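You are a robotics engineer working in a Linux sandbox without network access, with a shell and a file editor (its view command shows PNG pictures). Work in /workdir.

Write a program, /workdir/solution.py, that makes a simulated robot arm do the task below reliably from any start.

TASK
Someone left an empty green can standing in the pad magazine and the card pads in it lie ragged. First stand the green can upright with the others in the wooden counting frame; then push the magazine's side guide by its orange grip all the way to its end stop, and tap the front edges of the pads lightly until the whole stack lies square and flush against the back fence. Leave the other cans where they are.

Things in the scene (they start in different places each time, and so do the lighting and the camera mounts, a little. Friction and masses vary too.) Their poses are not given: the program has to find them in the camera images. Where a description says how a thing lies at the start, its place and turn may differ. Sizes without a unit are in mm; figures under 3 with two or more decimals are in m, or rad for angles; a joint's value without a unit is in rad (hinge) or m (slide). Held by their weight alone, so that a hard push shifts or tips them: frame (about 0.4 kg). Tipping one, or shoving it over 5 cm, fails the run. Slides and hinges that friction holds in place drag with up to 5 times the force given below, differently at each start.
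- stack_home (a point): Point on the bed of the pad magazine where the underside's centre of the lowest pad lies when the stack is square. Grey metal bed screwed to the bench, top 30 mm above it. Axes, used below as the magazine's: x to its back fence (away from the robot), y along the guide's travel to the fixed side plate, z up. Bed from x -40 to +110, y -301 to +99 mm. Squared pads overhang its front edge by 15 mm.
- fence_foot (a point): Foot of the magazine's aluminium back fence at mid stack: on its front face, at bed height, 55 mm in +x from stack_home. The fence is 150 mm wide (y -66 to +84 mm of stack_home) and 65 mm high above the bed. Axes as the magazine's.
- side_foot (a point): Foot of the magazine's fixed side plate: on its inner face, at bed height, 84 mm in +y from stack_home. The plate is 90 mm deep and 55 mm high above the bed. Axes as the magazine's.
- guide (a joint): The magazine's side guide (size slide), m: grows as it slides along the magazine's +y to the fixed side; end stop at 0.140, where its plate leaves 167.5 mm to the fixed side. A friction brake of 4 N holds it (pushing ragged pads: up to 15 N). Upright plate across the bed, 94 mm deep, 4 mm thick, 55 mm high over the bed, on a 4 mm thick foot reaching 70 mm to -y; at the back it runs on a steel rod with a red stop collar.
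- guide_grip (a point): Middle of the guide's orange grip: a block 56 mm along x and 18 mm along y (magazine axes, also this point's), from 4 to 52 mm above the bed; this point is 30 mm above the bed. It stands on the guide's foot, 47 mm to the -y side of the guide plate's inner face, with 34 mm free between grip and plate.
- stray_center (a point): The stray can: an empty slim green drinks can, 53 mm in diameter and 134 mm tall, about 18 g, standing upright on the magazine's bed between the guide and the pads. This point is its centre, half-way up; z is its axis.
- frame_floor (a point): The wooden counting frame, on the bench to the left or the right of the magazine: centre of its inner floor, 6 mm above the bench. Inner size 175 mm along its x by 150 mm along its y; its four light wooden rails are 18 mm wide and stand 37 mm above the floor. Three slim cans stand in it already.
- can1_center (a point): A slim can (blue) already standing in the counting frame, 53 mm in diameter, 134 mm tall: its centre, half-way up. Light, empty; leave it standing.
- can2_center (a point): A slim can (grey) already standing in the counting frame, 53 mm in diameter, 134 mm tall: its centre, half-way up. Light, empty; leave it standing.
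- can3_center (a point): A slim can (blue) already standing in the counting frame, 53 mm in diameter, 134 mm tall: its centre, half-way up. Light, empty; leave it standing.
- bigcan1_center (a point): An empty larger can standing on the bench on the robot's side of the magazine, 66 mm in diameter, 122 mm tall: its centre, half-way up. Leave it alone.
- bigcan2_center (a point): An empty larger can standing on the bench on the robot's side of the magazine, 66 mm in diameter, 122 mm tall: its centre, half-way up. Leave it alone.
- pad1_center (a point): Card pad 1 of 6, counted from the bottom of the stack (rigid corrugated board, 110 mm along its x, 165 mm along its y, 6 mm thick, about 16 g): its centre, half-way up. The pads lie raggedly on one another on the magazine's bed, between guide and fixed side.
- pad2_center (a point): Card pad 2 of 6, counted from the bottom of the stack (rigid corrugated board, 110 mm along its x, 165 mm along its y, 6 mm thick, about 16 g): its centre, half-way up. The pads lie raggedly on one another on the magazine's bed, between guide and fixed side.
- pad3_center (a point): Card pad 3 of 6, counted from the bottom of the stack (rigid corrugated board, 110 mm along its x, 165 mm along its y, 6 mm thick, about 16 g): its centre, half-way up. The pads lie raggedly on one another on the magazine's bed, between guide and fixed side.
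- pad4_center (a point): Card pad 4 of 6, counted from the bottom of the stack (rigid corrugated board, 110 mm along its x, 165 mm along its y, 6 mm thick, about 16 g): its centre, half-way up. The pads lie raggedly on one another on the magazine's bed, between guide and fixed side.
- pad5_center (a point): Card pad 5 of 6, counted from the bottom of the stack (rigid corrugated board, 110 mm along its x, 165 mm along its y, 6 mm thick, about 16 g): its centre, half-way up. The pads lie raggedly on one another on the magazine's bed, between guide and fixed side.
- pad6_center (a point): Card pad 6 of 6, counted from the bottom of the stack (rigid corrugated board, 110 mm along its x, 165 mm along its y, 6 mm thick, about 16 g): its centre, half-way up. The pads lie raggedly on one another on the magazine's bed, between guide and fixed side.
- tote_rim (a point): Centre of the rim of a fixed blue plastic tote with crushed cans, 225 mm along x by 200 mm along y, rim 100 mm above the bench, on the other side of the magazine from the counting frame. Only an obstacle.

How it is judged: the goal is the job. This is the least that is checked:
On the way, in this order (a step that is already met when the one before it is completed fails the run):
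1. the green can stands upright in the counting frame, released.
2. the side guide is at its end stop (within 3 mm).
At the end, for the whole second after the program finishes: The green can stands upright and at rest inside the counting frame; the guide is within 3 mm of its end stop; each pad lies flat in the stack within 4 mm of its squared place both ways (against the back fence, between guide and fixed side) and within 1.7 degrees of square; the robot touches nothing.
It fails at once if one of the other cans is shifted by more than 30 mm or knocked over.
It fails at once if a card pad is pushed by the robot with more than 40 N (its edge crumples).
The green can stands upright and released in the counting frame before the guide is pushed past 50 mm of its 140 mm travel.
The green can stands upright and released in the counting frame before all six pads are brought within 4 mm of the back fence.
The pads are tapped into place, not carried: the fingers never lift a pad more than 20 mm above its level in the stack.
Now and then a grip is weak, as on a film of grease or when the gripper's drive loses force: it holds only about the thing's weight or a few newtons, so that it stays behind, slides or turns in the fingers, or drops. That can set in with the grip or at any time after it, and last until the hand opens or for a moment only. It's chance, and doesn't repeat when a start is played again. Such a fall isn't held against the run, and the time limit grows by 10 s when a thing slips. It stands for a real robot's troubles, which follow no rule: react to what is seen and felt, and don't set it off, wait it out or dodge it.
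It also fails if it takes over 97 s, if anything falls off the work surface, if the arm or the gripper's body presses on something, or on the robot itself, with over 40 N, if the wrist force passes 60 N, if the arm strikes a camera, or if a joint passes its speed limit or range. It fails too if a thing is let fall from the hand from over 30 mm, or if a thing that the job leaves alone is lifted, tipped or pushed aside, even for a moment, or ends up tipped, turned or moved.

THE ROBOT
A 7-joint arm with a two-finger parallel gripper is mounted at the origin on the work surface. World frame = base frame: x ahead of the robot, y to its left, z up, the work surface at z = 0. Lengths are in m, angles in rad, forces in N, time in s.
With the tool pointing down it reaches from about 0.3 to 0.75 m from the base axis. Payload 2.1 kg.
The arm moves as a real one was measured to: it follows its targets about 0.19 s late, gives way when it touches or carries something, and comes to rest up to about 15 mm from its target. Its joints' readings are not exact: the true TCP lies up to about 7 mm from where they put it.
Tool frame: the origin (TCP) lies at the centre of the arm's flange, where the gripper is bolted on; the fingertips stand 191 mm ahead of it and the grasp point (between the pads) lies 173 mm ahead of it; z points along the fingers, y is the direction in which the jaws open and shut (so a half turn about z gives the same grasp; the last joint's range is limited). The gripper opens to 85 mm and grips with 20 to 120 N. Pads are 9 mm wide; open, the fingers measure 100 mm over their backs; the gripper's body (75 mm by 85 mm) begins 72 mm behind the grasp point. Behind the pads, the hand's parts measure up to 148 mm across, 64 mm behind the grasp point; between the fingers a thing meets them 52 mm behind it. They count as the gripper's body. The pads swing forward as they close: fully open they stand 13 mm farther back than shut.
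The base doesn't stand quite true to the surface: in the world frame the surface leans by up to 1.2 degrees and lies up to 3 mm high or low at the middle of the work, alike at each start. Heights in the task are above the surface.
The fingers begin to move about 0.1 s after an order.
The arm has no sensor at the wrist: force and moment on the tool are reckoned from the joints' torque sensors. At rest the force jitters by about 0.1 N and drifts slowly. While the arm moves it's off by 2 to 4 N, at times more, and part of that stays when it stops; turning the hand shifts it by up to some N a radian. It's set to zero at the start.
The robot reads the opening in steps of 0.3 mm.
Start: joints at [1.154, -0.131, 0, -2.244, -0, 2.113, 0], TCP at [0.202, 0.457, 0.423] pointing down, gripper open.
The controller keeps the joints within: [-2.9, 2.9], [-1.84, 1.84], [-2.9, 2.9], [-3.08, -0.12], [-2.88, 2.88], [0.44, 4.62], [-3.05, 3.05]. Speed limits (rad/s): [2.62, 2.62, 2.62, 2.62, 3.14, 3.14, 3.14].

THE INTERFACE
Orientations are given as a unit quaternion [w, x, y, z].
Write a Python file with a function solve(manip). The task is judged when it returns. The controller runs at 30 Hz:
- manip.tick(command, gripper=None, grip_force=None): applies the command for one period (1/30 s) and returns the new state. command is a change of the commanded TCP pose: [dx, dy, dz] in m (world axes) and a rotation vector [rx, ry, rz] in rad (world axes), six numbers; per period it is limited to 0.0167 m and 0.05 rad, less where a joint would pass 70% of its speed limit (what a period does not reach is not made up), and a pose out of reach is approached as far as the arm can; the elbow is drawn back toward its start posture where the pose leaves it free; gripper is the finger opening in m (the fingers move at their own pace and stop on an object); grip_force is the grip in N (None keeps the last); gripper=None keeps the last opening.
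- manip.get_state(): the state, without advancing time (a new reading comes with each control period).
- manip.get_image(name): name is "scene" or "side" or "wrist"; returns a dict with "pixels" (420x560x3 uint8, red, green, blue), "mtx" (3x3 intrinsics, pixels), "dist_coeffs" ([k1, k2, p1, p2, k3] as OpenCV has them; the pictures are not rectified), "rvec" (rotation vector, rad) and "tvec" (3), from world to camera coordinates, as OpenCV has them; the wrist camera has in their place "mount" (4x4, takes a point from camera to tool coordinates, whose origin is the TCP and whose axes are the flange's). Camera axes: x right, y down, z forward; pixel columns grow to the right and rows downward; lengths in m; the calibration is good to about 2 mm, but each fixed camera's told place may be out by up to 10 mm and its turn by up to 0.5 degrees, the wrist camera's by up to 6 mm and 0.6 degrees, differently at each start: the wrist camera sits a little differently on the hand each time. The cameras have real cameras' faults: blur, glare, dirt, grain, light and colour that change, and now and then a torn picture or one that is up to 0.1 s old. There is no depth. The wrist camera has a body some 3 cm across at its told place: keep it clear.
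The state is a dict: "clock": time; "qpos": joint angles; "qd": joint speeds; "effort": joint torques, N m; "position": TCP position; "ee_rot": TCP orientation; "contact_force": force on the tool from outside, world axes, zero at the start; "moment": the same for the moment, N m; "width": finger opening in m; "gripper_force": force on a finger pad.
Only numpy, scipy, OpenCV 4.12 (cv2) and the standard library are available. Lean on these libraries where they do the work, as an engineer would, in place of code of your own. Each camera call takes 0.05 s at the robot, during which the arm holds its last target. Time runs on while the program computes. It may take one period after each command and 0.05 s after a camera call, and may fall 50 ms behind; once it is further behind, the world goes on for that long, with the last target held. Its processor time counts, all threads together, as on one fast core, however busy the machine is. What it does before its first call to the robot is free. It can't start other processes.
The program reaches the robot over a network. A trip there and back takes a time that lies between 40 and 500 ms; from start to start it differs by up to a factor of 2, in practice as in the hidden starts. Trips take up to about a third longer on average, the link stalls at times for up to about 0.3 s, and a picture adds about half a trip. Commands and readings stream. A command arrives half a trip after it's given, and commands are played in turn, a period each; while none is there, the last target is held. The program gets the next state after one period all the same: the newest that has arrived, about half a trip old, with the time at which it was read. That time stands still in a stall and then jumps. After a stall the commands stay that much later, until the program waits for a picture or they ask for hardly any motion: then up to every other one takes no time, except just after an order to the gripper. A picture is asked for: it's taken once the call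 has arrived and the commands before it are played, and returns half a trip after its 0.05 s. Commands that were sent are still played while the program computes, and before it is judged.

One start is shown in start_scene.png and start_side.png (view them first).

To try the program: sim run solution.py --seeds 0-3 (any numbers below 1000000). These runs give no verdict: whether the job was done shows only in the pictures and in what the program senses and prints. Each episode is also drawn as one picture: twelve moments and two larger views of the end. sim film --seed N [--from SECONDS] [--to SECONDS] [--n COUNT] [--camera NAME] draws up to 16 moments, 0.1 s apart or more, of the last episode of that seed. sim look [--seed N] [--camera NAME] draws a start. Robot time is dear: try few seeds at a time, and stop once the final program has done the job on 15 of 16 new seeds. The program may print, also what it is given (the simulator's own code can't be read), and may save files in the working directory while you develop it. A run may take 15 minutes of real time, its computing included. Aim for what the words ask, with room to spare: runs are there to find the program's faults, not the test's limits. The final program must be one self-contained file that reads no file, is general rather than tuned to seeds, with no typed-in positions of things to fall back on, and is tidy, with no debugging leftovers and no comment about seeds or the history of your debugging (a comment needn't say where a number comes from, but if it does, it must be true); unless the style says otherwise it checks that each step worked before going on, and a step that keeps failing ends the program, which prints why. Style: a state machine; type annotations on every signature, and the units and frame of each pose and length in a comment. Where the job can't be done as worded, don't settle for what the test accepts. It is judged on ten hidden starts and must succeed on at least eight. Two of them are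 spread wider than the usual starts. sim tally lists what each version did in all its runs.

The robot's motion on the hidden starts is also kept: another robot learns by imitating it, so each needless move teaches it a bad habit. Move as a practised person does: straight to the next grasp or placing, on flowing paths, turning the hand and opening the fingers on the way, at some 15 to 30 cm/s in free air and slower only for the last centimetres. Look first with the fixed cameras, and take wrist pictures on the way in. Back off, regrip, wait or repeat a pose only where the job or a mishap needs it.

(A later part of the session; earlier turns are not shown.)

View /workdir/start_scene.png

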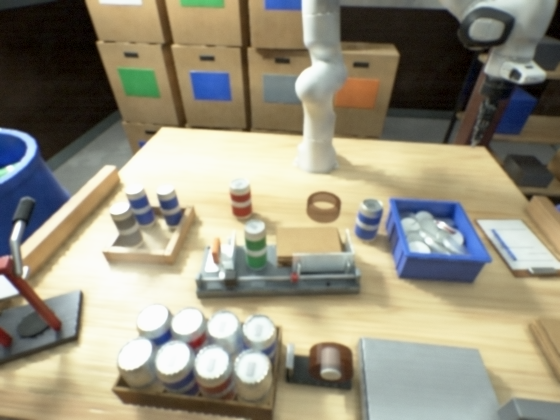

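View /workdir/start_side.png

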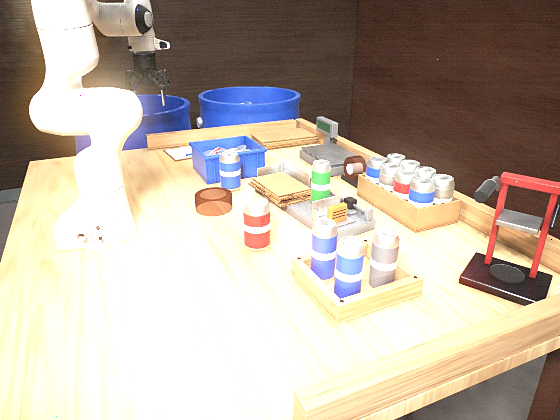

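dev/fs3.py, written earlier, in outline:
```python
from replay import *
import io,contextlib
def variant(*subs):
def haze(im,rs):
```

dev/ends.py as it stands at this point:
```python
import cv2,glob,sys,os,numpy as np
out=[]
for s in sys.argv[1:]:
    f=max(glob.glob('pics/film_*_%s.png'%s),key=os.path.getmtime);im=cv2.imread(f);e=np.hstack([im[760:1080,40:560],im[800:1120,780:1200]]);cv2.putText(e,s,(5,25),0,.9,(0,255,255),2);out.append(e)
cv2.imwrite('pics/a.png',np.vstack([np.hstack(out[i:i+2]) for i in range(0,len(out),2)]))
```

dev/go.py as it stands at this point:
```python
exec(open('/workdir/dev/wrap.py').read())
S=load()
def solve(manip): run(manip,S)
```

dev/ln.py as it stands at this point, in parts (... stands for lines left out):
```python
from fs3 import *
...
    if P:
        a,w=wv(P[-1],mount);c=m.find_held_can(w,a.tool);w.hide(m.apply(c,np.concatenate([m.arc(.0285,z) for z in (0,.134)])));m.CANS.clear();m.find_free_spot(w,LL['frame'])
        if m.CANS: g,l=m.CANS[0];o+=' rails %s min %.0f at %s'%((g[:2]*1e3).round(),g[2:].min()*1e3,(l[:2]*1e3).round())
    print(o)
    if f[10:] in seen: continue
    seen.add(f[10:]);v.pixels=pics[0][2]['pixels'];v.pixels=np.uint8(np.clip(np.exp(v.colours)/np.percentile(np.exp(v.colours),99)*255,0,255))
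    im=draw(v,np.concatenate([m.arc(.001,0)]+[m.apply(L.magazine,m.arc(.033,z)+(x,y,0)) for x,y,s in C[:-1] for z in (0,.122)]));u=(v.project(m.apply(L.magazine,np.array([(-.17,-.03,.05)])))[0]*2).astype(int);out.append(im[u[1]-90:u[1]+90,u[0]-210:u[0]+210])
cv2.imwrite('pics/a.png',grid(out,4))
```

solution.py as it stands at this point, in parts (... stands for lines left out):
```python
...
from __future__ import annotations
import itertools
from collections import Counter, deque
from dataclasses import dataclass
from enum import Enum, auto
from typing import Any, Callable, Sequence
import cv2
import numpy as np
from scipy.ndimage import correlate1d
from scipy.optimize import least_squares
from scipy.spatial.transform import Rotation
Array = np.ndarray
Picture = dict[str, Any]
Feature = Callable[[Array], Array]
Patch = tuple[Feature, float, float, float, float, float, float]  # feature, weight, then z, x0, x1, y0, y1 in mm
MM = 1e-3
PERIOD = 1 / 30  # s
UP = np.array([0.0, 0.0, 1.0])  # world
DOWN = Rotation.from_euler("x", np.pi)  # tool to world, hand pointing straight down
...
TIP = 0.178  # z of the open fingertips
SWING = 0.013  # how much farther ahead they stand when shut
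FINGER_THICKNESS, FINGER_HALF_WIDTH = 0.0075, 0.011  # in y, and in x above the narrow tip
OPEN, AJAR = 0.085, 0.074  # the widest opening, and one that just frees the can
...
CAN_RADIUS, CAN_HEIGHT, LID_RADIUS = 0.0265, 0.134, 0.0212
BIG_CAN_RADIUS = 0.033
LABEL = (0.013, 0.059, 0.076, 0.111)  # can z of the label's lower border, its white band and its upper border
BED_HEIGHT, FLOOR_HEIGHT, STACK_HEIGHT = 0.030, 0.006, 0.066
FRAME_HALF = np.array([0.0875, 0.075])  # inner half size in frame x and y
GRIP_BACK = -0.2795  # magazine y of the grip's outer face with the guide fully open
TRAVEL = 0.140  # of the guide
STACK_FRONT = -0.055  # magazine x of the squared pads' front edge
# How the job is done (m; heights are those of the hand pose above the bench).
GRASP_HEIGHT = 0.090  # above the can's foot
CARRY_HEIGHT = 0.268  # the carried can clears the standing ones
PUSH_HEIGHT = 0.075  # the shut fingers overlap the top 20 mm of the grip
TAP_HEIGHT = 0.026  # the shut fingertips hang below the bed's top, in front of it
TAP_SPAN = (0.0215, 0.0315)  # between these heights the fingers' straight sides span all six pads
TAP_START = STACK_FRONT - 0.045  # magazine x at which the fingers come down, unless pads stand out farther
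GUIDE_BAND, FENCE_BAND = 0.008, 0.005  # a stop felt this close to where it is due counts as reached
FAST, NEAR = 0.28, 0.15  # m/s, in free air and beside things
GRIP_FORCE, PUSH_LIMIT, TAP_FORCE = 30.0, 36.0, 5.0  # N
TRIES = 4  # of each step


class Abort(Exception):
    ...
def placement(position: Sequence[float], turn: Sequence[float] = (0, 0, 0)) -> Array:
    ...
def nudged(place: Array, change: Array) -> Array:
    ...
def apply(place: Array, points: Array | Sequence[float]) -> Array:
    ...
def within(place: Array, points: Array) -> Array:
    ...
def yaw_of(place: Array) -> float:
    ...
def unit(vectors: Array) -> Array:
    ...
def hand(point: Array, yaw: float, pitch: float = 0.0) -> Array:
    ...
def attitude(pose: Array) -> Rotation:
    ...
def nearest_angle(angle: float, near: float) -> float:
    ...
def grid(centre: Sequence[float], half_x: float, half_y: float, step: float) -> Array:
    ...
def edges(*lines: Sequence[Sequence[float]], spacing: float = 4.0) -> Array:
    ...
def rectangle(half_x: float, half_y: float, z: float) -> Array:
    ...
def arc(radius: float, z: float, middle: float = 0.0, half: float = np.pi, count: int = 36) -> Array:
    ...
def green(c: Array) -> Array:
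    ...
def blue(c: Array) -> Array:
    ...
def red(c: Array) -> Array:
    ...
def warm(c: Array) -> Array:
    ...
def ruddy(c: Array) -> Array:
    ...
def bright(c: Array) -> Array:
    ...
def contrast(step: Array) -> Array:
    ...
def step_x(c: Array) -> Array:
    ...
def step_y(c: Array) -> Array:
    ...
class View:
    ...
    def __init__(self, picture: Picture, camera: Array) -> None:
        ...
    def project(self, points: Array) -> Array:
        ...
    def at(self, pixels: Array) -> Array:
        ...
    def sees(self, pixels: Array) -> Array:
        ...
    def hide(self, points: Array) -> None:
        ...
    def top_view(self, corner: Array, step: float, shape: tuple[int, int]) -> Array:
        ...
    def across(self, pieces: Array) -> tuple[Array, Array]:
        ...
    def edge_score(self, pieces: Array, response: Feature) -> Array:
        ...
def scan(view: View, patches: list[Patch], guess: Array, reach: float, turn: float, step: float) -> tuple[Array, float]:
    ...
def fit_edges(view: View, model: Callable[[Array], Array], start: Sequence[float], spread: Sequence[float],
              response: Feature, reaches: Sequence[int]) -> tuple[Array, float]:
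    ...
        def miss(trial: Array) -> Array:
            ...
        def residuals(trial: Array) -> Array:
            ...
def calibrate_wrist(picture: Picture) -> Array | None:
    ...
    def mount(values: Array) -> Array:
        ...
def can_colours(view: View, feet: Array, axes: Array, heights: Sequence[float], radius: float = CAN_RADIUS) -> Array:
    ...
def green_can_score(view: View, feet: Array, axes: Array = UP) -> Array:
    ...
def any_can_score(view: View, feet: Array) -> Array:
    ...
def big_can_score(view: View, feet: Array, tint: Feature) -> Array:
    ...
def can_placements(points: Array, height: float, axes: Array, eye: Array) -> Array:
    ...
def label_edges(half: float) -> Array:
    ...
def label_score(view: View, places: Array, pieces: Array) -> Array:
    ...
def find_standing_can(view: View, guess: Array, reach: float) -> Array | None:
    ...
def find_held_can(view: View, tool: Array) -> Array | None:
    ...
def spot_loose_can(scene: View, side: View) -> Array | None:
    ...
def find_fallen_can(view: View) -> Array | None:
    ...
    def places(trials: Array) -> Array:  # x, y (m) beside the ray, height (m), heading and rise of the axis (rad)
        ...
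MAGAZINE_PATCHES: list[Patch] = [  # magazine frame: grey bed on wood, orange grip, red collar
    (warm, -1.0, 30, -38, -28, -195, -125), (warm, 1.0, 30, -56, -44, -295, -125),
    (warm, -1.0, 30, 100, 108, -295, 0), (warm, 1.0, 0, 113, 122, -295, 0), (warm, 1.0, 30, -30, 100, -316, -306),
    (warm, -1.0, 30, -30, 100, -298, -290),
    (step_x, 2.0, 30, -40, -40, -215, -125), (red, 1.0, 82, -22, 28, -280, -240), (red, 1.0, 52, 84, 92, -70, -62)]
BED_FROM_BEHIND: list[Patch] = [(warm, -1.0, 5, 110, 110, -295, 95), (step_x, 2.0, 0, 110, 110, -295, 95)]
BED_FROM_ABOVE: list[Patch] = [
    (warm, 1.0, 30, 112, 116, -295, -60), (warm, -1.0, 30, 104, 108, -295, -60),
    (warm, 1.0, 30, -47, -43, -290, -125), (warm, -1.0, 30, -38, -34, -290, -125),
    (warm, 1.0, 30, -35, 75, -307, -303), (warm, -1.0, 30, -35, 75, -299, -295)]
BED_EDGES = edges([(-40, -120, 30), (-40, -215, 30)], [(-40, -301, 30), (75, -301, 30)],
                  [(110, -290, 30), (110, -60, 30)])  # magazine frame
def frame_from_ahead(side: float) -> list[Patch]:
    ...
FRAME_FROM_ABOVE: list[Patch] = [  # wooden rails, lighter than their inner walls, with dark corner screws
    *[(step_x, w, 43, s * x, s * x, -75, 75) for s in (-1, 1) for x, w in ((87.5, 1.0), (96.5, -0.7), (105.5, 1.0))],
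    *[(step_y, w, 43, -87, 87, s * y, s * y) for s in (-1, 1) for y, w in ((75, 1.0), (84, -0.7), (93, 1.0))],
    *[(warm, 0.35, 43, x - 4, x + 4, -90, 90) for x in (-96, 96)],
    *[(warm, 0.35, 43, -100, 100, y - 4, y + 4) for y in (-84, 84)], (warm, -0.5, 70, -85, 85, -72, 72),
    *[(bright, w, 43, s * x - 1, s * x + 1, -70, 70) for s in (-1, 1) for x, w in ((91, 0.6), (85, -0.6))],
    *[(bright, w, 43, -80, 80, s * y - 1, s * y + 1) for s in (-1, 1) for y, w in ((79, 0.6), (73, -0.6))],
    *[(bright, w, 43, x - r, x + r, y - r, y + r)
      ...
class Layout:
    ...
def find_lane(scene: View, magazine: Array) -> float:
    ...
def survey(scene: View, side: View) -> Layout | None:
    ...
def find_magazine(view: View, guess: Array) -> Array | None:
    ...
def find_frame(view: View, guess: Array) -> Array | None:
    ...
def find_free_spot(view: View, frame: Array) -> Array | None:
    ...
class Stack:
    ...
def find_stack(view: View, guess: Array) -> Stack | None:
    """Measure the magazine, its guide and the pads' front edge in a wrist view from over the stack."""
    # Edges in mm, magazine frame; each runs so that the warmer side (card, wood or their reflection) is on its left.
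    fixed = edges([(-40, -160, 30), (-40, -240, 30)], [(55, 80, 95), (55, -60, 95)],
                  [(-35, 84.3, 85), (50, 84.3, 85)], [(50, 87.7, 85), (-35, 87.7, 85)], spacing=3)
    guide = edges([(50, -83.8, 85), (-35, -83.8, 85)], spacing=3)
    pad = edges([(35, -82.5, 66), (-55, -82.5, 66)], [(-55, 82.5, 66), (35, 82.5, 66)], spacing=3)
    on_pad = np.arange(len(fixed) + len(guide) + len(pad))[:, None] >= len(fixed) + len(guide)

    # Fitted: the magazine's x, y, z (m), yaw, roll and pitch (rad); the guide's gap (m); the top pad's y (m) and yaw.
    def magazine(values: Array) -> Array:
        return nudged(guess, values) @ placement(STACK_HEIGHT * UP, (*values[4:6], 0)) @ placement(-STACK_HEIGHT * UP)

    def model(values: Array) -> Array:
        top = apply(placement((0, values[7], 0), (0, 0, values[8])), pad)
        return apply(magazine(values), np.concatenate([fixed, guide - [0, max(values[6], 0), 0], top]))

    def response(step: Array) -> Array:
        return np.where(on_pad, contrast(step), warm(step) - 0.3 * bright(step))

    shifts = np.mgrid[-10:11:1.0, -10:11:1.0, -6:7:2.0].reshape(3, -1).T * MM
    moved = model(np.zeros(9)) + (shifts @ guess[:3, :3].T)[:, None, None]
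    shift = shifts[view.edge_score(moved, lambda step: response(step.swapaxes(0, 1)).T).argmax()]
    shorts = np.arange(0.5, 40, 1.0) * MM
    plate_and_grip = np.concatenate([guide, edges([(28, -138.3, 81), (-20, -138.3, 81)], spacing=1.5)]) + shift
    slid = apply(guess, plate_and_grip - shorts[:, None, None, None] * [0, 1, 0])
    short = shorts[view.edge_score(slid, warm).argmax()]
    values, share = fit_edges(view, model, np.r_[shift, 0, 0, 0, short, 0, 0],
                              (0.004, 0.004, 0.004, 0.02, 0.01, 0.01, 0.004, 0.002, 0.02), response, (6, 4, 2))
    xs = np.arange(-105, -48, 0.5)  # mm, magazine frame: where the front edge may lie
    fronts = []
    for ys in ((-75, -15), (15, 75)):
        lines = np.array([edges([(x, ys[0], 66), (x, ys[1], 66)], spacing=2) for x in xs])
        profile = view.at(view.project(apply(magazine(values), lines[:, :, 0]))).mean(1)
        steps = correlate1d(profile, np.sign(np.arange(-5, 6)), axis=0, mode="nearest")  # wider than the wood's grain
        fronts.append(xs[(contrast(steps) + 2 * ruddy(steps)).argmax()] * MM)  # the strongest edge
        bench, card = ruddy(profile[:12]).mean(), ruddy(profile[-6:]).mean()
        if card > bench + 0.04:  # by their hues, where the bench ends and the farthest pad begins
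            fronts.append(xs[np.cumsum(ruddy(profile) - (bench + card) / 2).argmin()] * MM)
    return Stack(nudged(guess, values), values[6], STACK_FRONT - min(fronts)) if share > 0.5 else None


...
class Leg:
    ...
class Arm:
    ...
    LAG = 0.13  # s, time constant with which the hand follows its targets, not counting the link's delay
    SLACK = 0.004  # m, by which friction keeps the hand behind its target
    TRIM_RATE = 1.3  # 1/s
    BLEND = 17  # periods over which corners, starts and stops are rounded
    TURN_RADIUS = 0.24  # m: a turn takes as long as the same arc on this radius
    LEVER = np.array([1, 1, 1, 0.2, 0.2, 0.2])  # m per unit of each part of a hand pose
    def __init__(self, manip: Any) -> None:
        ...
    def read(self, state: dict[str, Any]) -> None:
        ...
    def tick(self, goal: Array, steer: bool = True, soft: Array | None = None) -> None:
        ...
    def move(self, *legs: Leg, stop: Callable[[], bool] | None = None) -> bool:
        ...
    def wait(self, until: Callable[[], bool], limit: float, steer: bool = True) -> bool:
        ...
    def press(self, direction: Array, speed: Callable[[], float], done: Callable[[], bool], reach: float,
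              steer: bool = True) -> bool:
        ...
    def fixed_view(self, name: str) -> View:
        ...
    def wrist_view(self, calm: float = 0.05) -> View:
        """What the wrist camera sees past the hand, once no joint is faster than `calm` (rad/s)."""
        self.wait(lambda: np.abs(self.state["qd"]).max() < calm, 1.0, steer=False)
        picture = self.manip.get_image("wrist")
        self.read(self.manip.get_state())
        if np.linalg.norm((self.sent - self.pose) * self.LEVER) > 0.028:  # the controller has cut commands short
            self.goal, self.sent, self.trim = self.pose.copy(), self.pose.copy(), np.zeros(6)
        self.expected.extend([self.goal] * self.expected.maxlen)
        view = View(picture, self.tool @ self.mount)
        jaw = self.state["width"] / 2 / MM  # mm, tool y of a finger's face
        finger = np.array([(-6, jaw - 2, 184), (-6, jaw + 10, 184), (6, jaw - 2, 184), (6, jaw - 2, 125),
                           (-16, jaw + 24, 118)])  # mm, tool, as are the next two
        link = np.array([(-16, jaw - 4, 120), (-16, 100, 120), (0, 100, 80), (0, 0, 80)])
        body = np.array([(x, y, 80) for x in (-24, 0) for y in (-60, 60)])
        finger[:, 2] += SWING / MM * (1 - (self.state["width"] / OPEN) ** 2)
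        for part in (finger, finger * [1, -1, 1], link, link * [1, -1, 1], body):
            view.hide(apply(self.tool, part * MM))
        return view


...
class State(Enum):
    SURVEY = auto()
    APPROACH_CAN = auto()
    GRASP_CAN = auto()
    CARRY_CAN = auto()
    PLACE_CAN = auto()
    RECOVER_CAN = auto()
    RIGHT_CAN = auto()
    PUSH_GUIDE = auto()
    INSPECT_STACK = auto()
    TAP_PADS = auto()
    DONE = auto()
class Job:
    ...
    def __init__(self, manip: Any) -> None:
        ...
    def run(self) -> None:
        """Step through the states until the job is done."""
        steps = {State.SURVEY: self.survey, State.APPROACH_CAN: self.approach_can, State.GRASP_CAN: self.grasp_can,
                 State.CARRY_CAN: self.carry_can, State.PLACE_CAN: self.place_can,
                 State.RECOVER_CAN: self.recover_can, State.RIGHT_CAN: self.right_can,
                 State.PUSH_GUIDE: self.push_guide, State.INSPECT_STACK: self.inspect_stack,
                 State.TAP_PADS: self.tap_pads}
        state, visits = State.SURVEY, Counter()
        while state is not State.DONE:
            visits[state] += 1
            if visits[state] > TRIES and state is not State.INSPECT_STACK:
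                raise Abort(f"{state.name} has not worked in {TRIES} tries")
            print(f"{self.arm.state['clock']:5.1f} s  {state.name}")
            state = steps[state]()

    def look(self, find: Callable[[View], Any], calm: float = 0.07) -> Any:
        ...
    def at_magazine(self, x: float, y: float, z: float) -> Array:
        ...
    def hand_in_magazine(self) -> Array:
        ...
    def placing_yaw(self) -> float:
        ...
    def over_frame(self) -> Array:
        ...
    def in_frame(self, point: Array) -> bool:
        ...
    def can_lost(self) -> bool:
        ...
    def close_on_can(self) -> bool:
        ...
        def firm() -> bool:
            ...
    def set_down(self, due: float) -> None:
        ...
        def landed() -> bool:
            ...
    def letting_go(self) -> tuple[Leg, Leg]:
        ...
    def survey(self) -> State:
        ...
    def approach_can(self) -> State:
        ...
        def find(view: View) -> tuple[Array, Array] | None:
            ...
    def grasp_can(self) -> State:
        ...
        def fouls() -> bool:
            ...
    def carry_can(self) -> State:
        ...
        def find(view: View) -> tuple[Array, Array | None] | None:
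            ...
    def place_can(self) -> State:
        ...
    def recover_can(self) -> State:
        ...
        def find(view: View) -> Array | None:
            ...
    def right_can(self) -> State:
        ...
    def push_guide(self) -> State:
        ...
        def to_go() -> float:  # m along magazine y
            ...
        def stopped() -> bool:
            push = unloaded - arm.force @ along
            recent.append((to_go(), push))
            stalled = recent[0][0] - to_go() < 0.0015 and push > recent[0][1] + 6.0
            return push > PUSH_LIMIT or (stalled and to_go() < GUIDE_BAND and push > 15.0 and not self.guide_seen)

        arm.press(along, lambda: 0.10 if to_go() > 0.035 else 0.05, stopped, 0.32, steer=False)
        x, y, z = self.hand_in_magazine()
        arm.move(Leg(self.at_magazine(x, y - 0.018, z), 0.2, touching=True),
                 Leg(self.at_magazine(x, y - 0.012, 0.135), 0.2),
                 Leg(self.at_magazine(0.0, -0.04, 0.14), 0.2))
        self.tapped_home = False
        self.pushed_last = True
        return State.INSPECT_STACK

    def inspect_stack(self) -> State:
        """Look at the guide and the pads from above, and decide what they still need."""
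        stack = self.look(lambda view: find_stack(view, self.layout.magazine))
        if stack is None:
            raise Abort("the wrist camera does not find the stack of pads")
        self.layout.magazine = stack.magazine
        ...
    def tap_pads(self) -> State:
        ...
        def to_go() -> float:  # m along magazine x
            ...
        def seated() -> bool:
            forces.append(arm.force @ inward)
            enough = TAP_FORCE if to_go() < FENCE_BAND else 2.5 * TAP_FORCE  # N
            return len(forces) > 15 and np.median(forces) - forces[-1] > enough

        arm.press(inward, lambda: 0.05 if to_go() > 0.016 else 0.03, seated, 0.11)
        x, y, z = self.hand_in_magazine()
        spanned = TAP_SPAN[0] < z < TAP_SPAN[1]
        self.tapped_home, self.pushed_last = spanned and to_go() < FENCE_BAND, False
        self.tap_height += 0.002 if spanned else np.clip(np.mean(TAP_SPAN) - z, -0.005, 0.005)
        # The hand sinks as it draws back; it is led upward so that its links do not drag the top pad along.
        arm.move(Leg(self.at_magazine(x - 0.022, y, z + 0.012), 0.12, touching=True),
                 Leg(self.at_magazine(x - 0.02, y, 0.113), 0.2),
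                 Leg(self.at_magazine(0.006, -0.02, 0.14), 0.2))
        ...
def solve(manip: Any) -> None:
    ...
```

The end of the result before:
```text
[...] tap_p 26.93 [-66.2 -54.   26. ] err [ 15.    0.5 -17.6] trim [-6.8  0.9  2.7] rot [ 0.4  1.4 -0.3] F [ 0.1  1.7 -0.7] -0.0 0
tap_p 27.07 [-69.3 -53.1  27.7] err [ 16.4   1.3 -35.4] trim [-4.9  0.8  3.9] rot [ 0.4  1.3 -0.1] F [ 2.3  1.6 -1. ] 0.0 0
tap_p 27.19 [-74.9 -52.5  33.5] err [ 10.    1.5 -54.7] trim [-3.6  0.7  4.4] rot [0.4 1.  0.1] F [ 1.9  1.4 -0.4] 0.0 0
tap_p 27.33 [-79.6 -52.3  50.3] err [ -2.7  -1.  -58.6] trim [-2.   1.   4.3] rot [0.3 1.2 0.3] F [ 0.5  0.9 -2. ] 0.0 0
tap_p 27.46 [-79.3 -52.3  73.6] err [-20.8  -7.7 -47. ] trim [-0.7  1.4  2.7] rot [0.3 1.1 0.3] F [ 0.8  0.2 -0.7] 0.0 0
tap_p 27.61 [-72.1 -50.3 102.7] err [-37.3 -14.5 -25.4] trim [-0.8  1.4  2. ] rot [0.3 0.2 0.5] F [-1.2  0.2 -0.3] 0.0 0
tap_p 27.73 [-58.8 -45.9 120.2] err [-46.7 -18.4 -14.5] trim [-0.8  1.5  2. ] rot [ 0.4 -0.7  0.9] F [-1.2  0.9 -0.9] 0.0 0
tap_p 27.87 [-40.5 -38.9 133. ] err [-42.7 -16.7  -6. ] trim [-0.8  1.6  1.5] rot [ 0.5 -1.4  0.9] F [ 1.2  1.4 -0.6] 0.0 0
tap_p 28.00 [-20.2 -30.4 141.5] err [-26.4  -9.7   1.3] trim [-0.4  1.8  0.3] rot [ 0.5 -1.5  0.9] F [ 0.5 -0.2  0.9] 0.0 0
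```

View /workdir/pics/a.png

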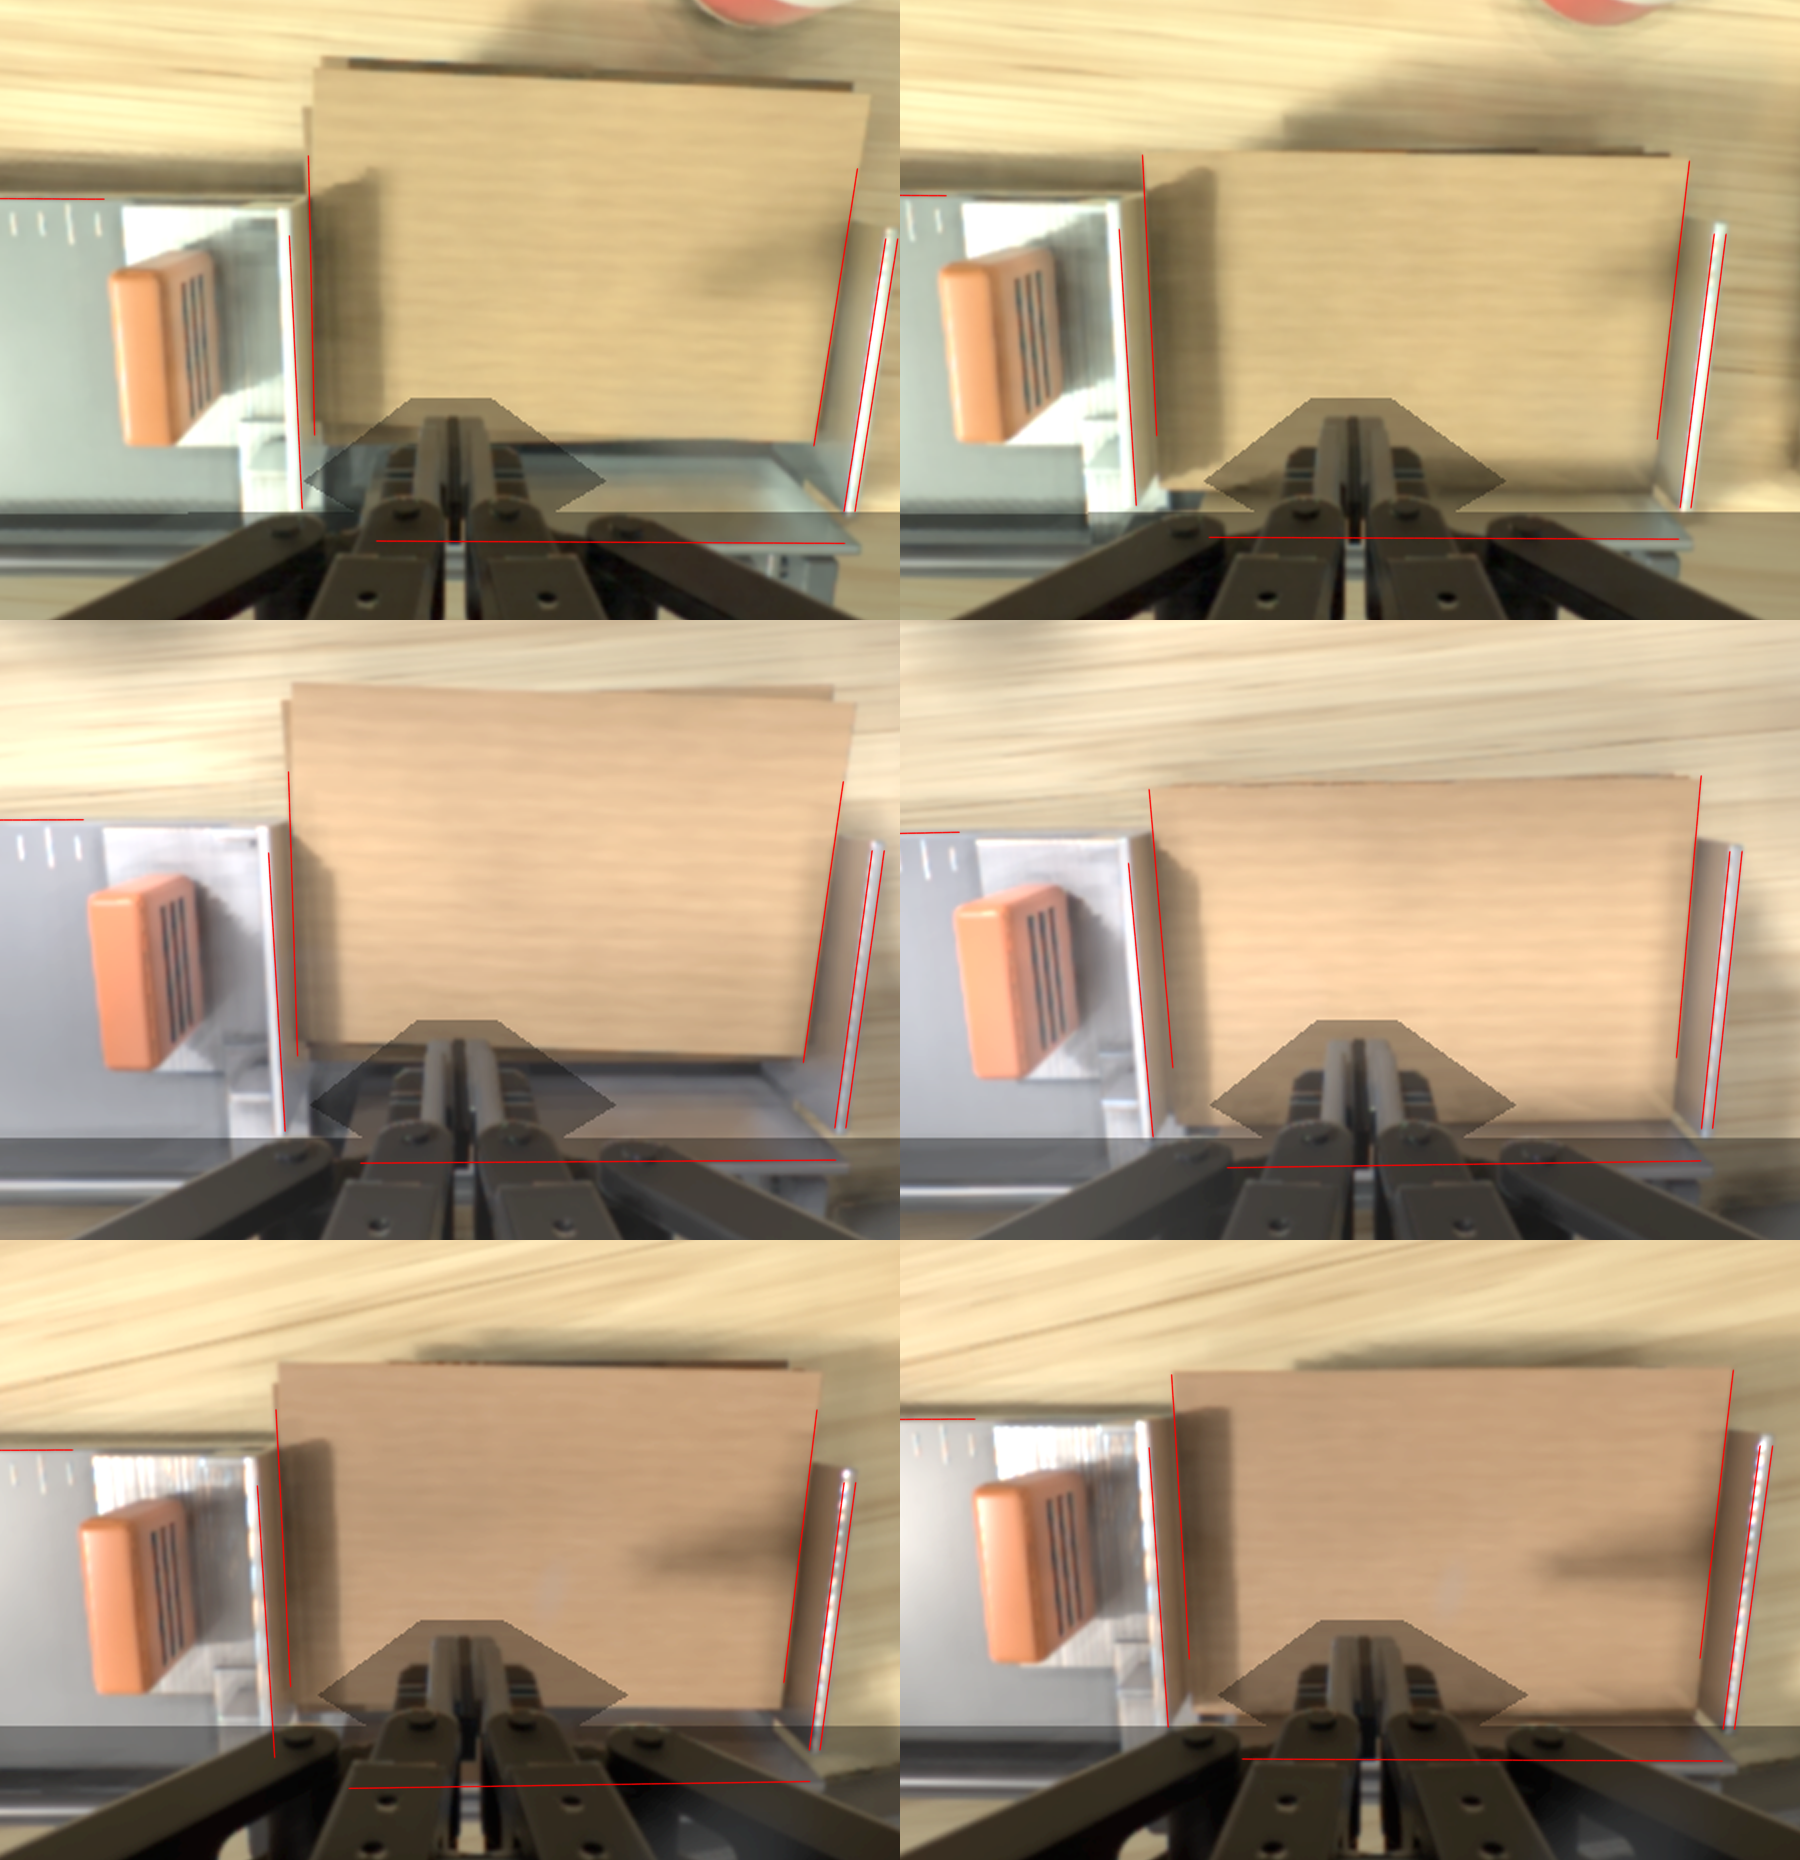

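```bash
cd /workdir && python3 - <<'E'
s=open('solution.py').read()
def R(a,b):
    global s
    assert s.count(a)==1,a
    s=s.replace(a,b)
R("link = np.array([(-16, jaw - 4, 120), (-16, 100, 120), (0, 100, 80), (0, 0, 80)])","link = np.array([(-16, jaw - 4, 120), (-16, jaw + 34, 120), (-12, 76, 84), (0, 76, 80), (0, 0, 80)])")
R("Leg(self.at_magazine(0.0, -0.04, 0.14), 0.2))","Leg(self.at_magazine(*LOOKOUT), 0.2))")
R("Leg(self.at_magazine(0.006, -0.02, 0.14), 0.2))","Leg(self.at_magazine(*LOOKOUT), 0.2))")
R("GUIDE_BAND, FENCE_BAND =","LOOKOUT = (0.01, -0.04, 0.15)  # magazine frame: puts the wrist camera over the pads' front edge\nGUIDE_BAND, FENCE_BAND =")
open('solution.py','w').write(s)
E
python3 - <<'E'
import sys;sys.path.insert(0,'/workdir/dev')
import os;os.chdir('/workdir')
from fs3 import *
m=variant(("    xs = np.arange(-105","    view.drawn=model(values);print(round(share,2),values.round(4))\n    xs = np.arange(-105"));out=[]
for n in('r028','r029','r030'):
    log,pics,mount,L=pickle.load(open(glob.glob('data/%s*'%n)[0],'rb'))
    for p in pics[3:]:
        v=wv(p,mount)[1]
        if p[0]=='inspect_stack': print(m.find_stack(v,pickle.loads(p[4])['magazine']).overhang)
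        if n=='r029': v.pixels=np.uint8(np.clip(v.pixels*(220/np.percentile(v.pixels,97))+25*(1-v.clear[...,None]),0,255));out.append(v.pixels[...,::-1])
cv2.imwrite('pics/a.png',grid(out,3))
E
python3 dev/ln.py | cut -c1-200 | awk '{print $1,$(NF-6),$(NF-5),$(NF-4),$(NF-3),$(NF-2),$(NF-1),$NF}' | column -c 200
```

View /workdir/pics/a.png

```text
0.9 [-0.0027  0.0011 -0.002   0.0052  0.001  -0.0042  0.      0.0005 -0.0171]
0.029000000000000005
0.98 [-0.0003  0.0007 -0.0002 -0.0015  0.0013 -0.0107  0.0001  0.0012 -0.0013]
0.0030000000000000027
0.77 [-0.0041 -0.0016 -0.0004  0.004   0.0007 -0.0094 -0.      0.0005 -0.0201]
0.026000000000000002
0.82 [-0.0005  0.0011 -0.0009  0.0048  0.0005 -0.009   0.0005  0.0009  0.0045]
0.0015000000000000013
0.89 [-0.0031 -0.002  -0.0014  0.0102 -0.0003 -0.0025 -0.      0.0012 -0.0045]
0.014500000000000006
0.93 [-0.0007  0.0003 -0.0003  0.0006  0.0007 -0.008   0.0002  0.0016  0.0036]
0.0020000000000000018
bash: column: command not found
```

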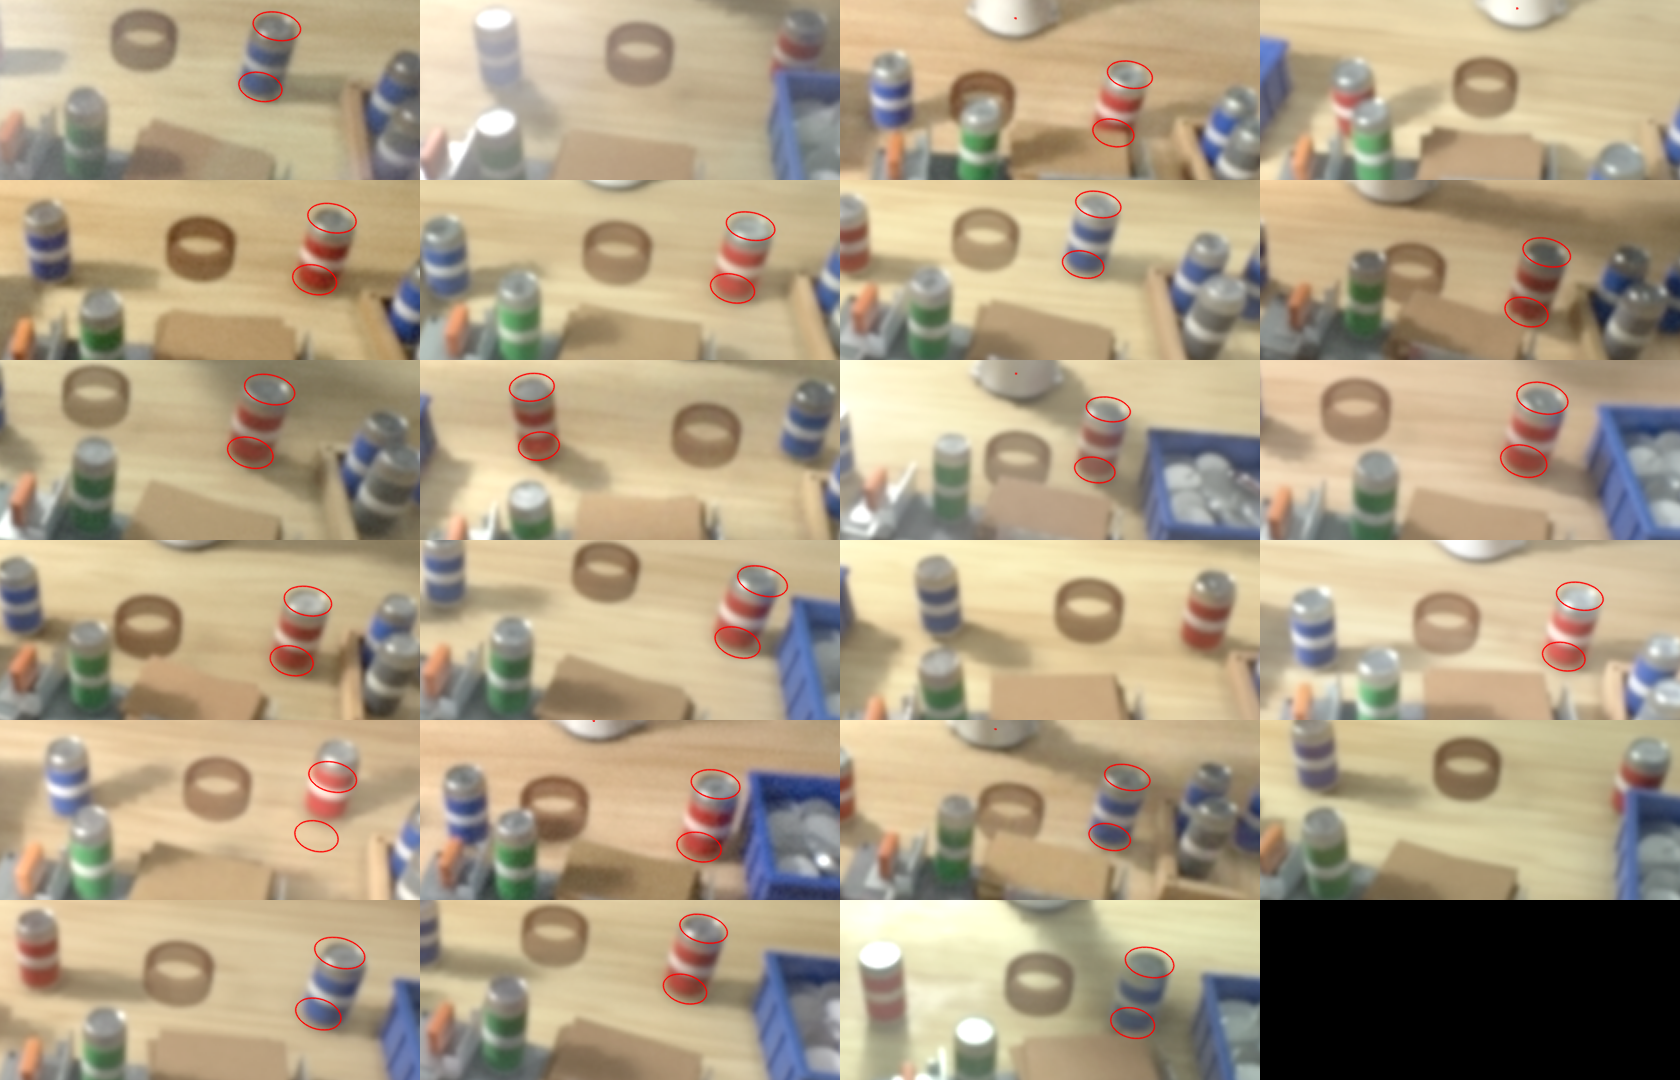

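```bash
cd /workdir && awk 'length>120{print FILENAME":"FNR": "length}' solution.py; md5sum solution.py; F='INSPECT|printed|SURVEY|drawn'; sim run solution.py --seeds 40-43 2>&1 | cut -c1-170 | grep -v -E "$F"; sim tally | tail -1
```

```text
04c2864ba89a27d65d77eda87b8ed308  solution.py
seed 40: ran (29.88 s, 0.83 s of it while the program computed)
  peaks (forces smoothed over 0.04 s; joint_speed as a share of its limit): {'wrist_N': 26.42, 'joint_speed': 0.24}
      0.0 s  APPROACH_CAN
      4.5 s  GRASP_CAN
      6.2 s  CARRY_CAN
      9.9 s  PLACE_CAN
     14.2 s  PUSH_GUIDE
             guide 0.0 mm short, pads 27.5 mm out
     22.8 s  TAP_PADS
             guide 0.0 mm short, pads 2.0 mm out
    Done: the can stands in the frame, the guide is shut and the stack is square.
seed 41: ran (30.32 s, 0.94 s of it while the program computed)
  peaks (forces smoothed over 0.04 s; joint_speed as a share of its limit): {'wrist_N': 32.94, 'joint_speed': 0.25}
      0.0 s  APPROACH_CAN
      4.8 s  GRASP_CAN
      6.6 s  CARRY_CAN
     10.3 s  PLACE_CAN
     14.5 s  PUSH_GUIDE
             guide 0.0 mm short, pads 29.5 mm out
     23.1 s  TAP_PADS
             guide 0.0 mm short, pads 1.0 mm out
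    Done: the can stands in the frame, the guide is shut and the stack is square.
seed 42: ran (29.17 s, 0.93 s of it while the program computed)
  peaks (forces smoothed over 0.04 s; joint_speed as a share of its limit): {'wrist_N': 36.75, 'joint_speed': 0.51}
      0.0 s  APPROACH_CAN
      4.6 s  GRASP_CAN
      6.3 s  CARRY_CAN
     10.2 s  PLACE_CAN
     14.6 s  PUSH_GUIDE
             guide 0.0 mm short, pads 22.0 mm out
     21.9 s  TAP_PADS
             guide 0.0 mm short, pads 0.5 mm out
    Done: the can stands in the frame, the guide is shut and the stack is square.
seed 43: ran (29.22 s, 0.99 s of it while the program computed)
  peaks (forces smoothed over 0.04 s; joint_speed as a share of its limit): {'wrist_N': 40.5, 'joint_speed': 0.44}
      0.0 s  APPROACH_CAN
      4.9 s  GRASP_CAN
      6.6 s  CARRY_CAN
      9.7 s  PLACE_CAN
     14.1 s  PUSH_GUIDE
             guide 0.0 mm short, pads 19.5 mm out
     21.8 s  TAP_PADS
             guide 0.0 mm short, pads 2.0 mm out
    Done: the can stands in the frame, the guide is shut and the stack is square.
4 run
version 12, solution.py as it stands: 4 runs, on seeds 40-43; peak wrist force 40 N, highest fall 0 mm, largest shift of a thing to be left alone 0 mm
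```

```bash
cd /workdir && F='INSPECT|printed|SURVEY|drawn'; sim run solution.py --seeds 44-47 2>&1 | cut -c1-170 | grep -v -E "$F"; sim tally | tail -1; python3 dev/ends.py 40 41 42 43 44 45 46 47
```

View /workdir/pics/a.png

```text
seed 44: ran (28.42 s, 0.91 s of it while the program computed)
  peaks (forces smoothed over 0.04 s; joint_speed as a share of its limit): {'wrist_N': 33.83, 'joint_speed': 0.4}
      0.0 s  APPROACH_CAN
      4.4 s  GRASP_CAN
      6.0 s  CARRY_CAN
      9.5 s  PLACE_CAN
     14.0 s  PUSH_GUIDE
             guide 0.0 mm short, pads 22.5 mm out
     21.0 s  TAP_PADS
             guide 0.0 mm short, pads 1.5 mm out
    Done: the can stands in the frame, the guide is shut and the stack is square.
seed 45: ran (31.85 s, 1.05 s of it while the program computed)
  peaks (forces smoothed over 0.04 s; joint_speed as a share of its limit): {'wrist_N': 42.08, 'joint_speed': 0.25}
      0.0 s  APPROACH_CAN
      4.7 s  GRASP_CAN
      6.5 s  CARRY_CAN
     10.8 s  PLACE_CAN
     15.3 s  PUSH_GUIDE
             guide 0.0 mm short, pads 27.0 mm out
     24.6 s  TAP_PADS
             guide 0.1 mm short, pads 2.0 mm out
    Done: the can stands in the frame, the guide is shut and the stack is square.
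seed 46: ran (28.79 s, 0.96 s of it while the program computed)
  peaks (forces smoothed over 0.04 s; joint_speed as a share of its limit): {'wrist_N': 28.61, 'joint_speed': 0.46}
      0.0 s  APPROACH_CAN
      5.1 s  GRASP_CAN
      7.0 s  CARRY_CAN
     10.2 s  PLACE_CAN
     14.5 s  PUSH_GUIDE
             guide 0.0 mm short, pads 27.0 mm out
     21.6 s  TAP_PADS
             guide 0.0 mm short, pads 2.0 mm out
    Done: the can stands in the frame, the guide is shut and the stack is square.
seed 47: ran (28.42 s, 0.88 s of it while the program computed)
  peaks (forces smoothed over 0.04 s; joint_speed as a share of its limit): {'wrist_N': 27.94, 'joint_speed': 0.47}
      0.0 s  APPROACH_CAN
      4.9 s  GRASP_CAN
      6.7 s  CARRY_CAN
     10.0 s  PLACE_CAN
     13.9 s  PUSH_GUIDE
             guide 0.0 mm short, pads 20.5 mm out
     21.2 s  TAP_PADS
             guide 0.0 mm short, pads 1.5 mm out
    Done: the can stands in the frame, the guide is shut and the stack is square.
4 run
version 12, solution.py as it stands: 8 runs, on seeds 40-47; peak wrist force 42 N, highest fall 0 mm, largest shift of a thing to be left alone 0 mm
```

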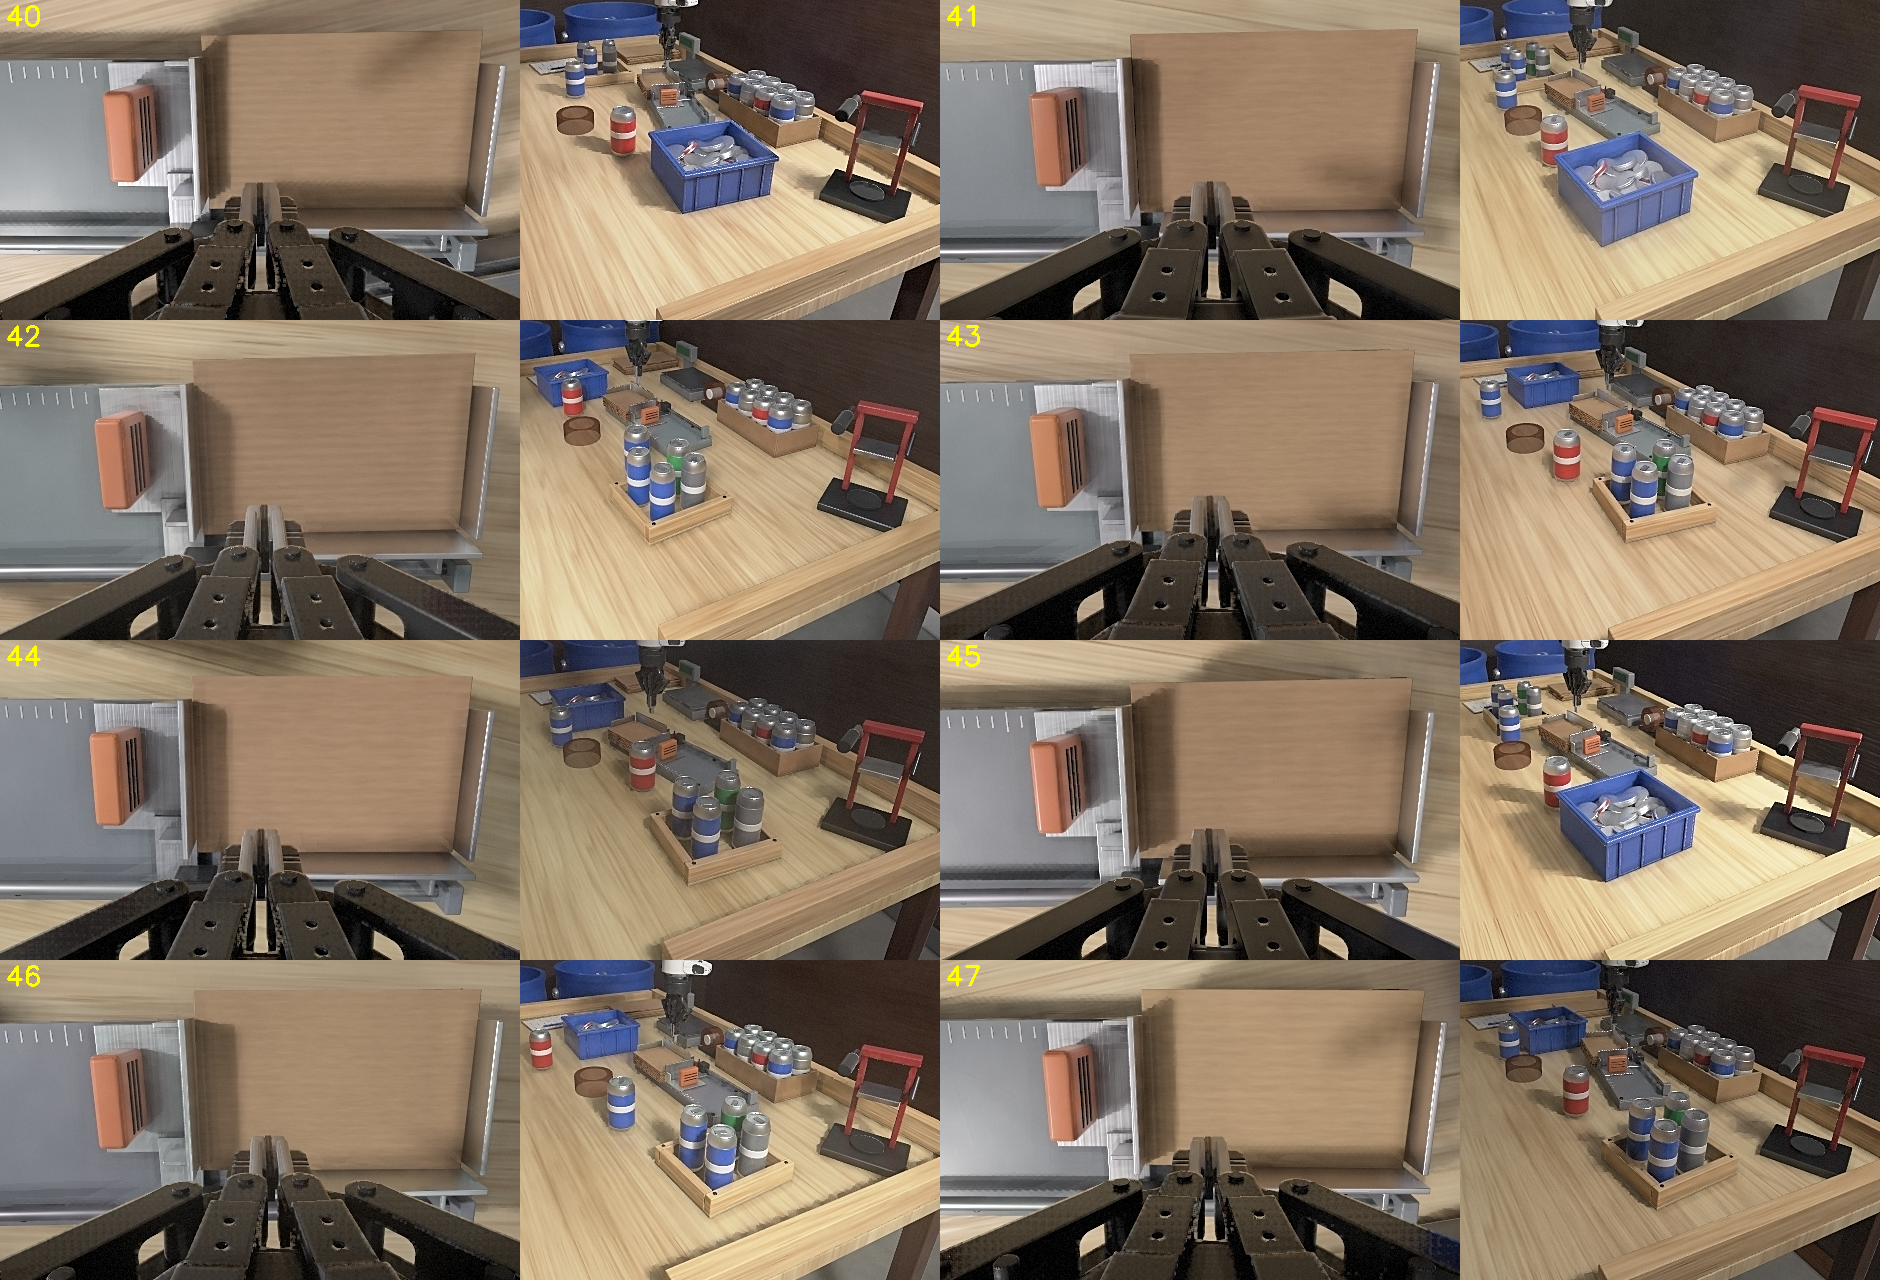

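```bash
cd /workdir && F='INSPECT|printed|SURVEY|drawn'; sim run solution.py --seeds 48-51 2>&1 | cut -c1-170 | grep -v -E "$F"; sim tally | tail -1
```

```text
seed 48: ran (30.33 s, 0.88 s of it while the program computed)
  peaks (forces smoothed over 0.04 s; joint_speed as a share of its limit): {'wrist_N': 29.39, 'joint_speed': 0.24}
      0.0 s  APPROACH_CAN
      4.6 s  GRASP_CAN
      6.3 s  CARRY_CAN
     10.5 s  PLACE_CAN
     14.9 s  PUSH_GUIDE
             guide 0.0 mm short, pads 18.5 mm out
     23.2 s  TAP_PADS
             guide 0.0 mm short, pads 2.0 mm out
    Done: the can stands in the frame, the guide is shut and the stack is square.
seed 49: ran (44.74 s, 1.63 s of it while the program computed)
  peaks (forces smoothed over 0.04 s; joint_speed as a share of its limit): {'wrist_N': 29.54, 'joint_speed': 0.49}
      0.0 s  APPROACH_CAN
      4.8 s  GRASP_CAN
      6.5 s  CARRY_CAN
      9.9 s  PLACE_CAN
     13.8 s  PUSH_GUIDE
             guide 0.0 mm short, pads 33.5 mm out
     21.1 s  TAP_PADS
             guide 0.0 mm short, pads 19.5 mm out
     26.8 s  TAP_PADS
             guide 0.0 mm short, pads 20.0 mm out
     32.4 s  TAP_PADS
             guide 0.0 mm short, pads 19.5 mm out
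     37.8 s  TAP_PADS
             guide 0.0 mm short, pads 19.5 mm out
    Stopped: TAP_PADS has not worked in 4 tries.
seed 50: ran (28.23 s, 0.88 s of it while the program computed)
  peaks (forces smoothed over 0.04 s; joint_speed as a share of its limit): {'wrist_N': 34.84, 'joint_speed': 0.38}
      0.0 s  APPROACH_CAN
      4.5 s  GRASP_CAN
      6.2 s  CARRY_CAN
     10.0 s  PLACE_CAN
     14.0 s  PUSH_GUIDE
             guide 0.0 mm short, pads 20.5 mm out
     21.3 s  TAP_PADS
             guide 0.3 mm short, pads 0.5 mm out
    Done: the can stands in the frame, the guide is shut and the stack is square.
seed 51: ran (30.89 s, 0.96 s of it while the program computed)
  peaks (forces smoothed over 0.04 s; joint_speed as a share of its limit): {'wrist_N': 33.77, 'joint_speed': 0.22}
      0.0 s  APPROACH_CAN
      4.8 s  GRASP_CAN
      6.5 s  CARRY_CAN
     10.7 s  PLACE_CAN
     14.6 s  PUSH_GUIDE
             guide 0.0 mm short, pads 24.0 mm out
     23.4 s  TAP_PADS
             guide 0.0 mm short, pads 1.5 mm out
    Done: the can stands in the frame, the guide is shut and the stack is square.
4 run
version 12, solution.py as it stands: 12 runs, on seeds 40-51; peak wrist force 42 N, highest fall 0 mm, largest shift of a thing to be left alone 0 mm
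```

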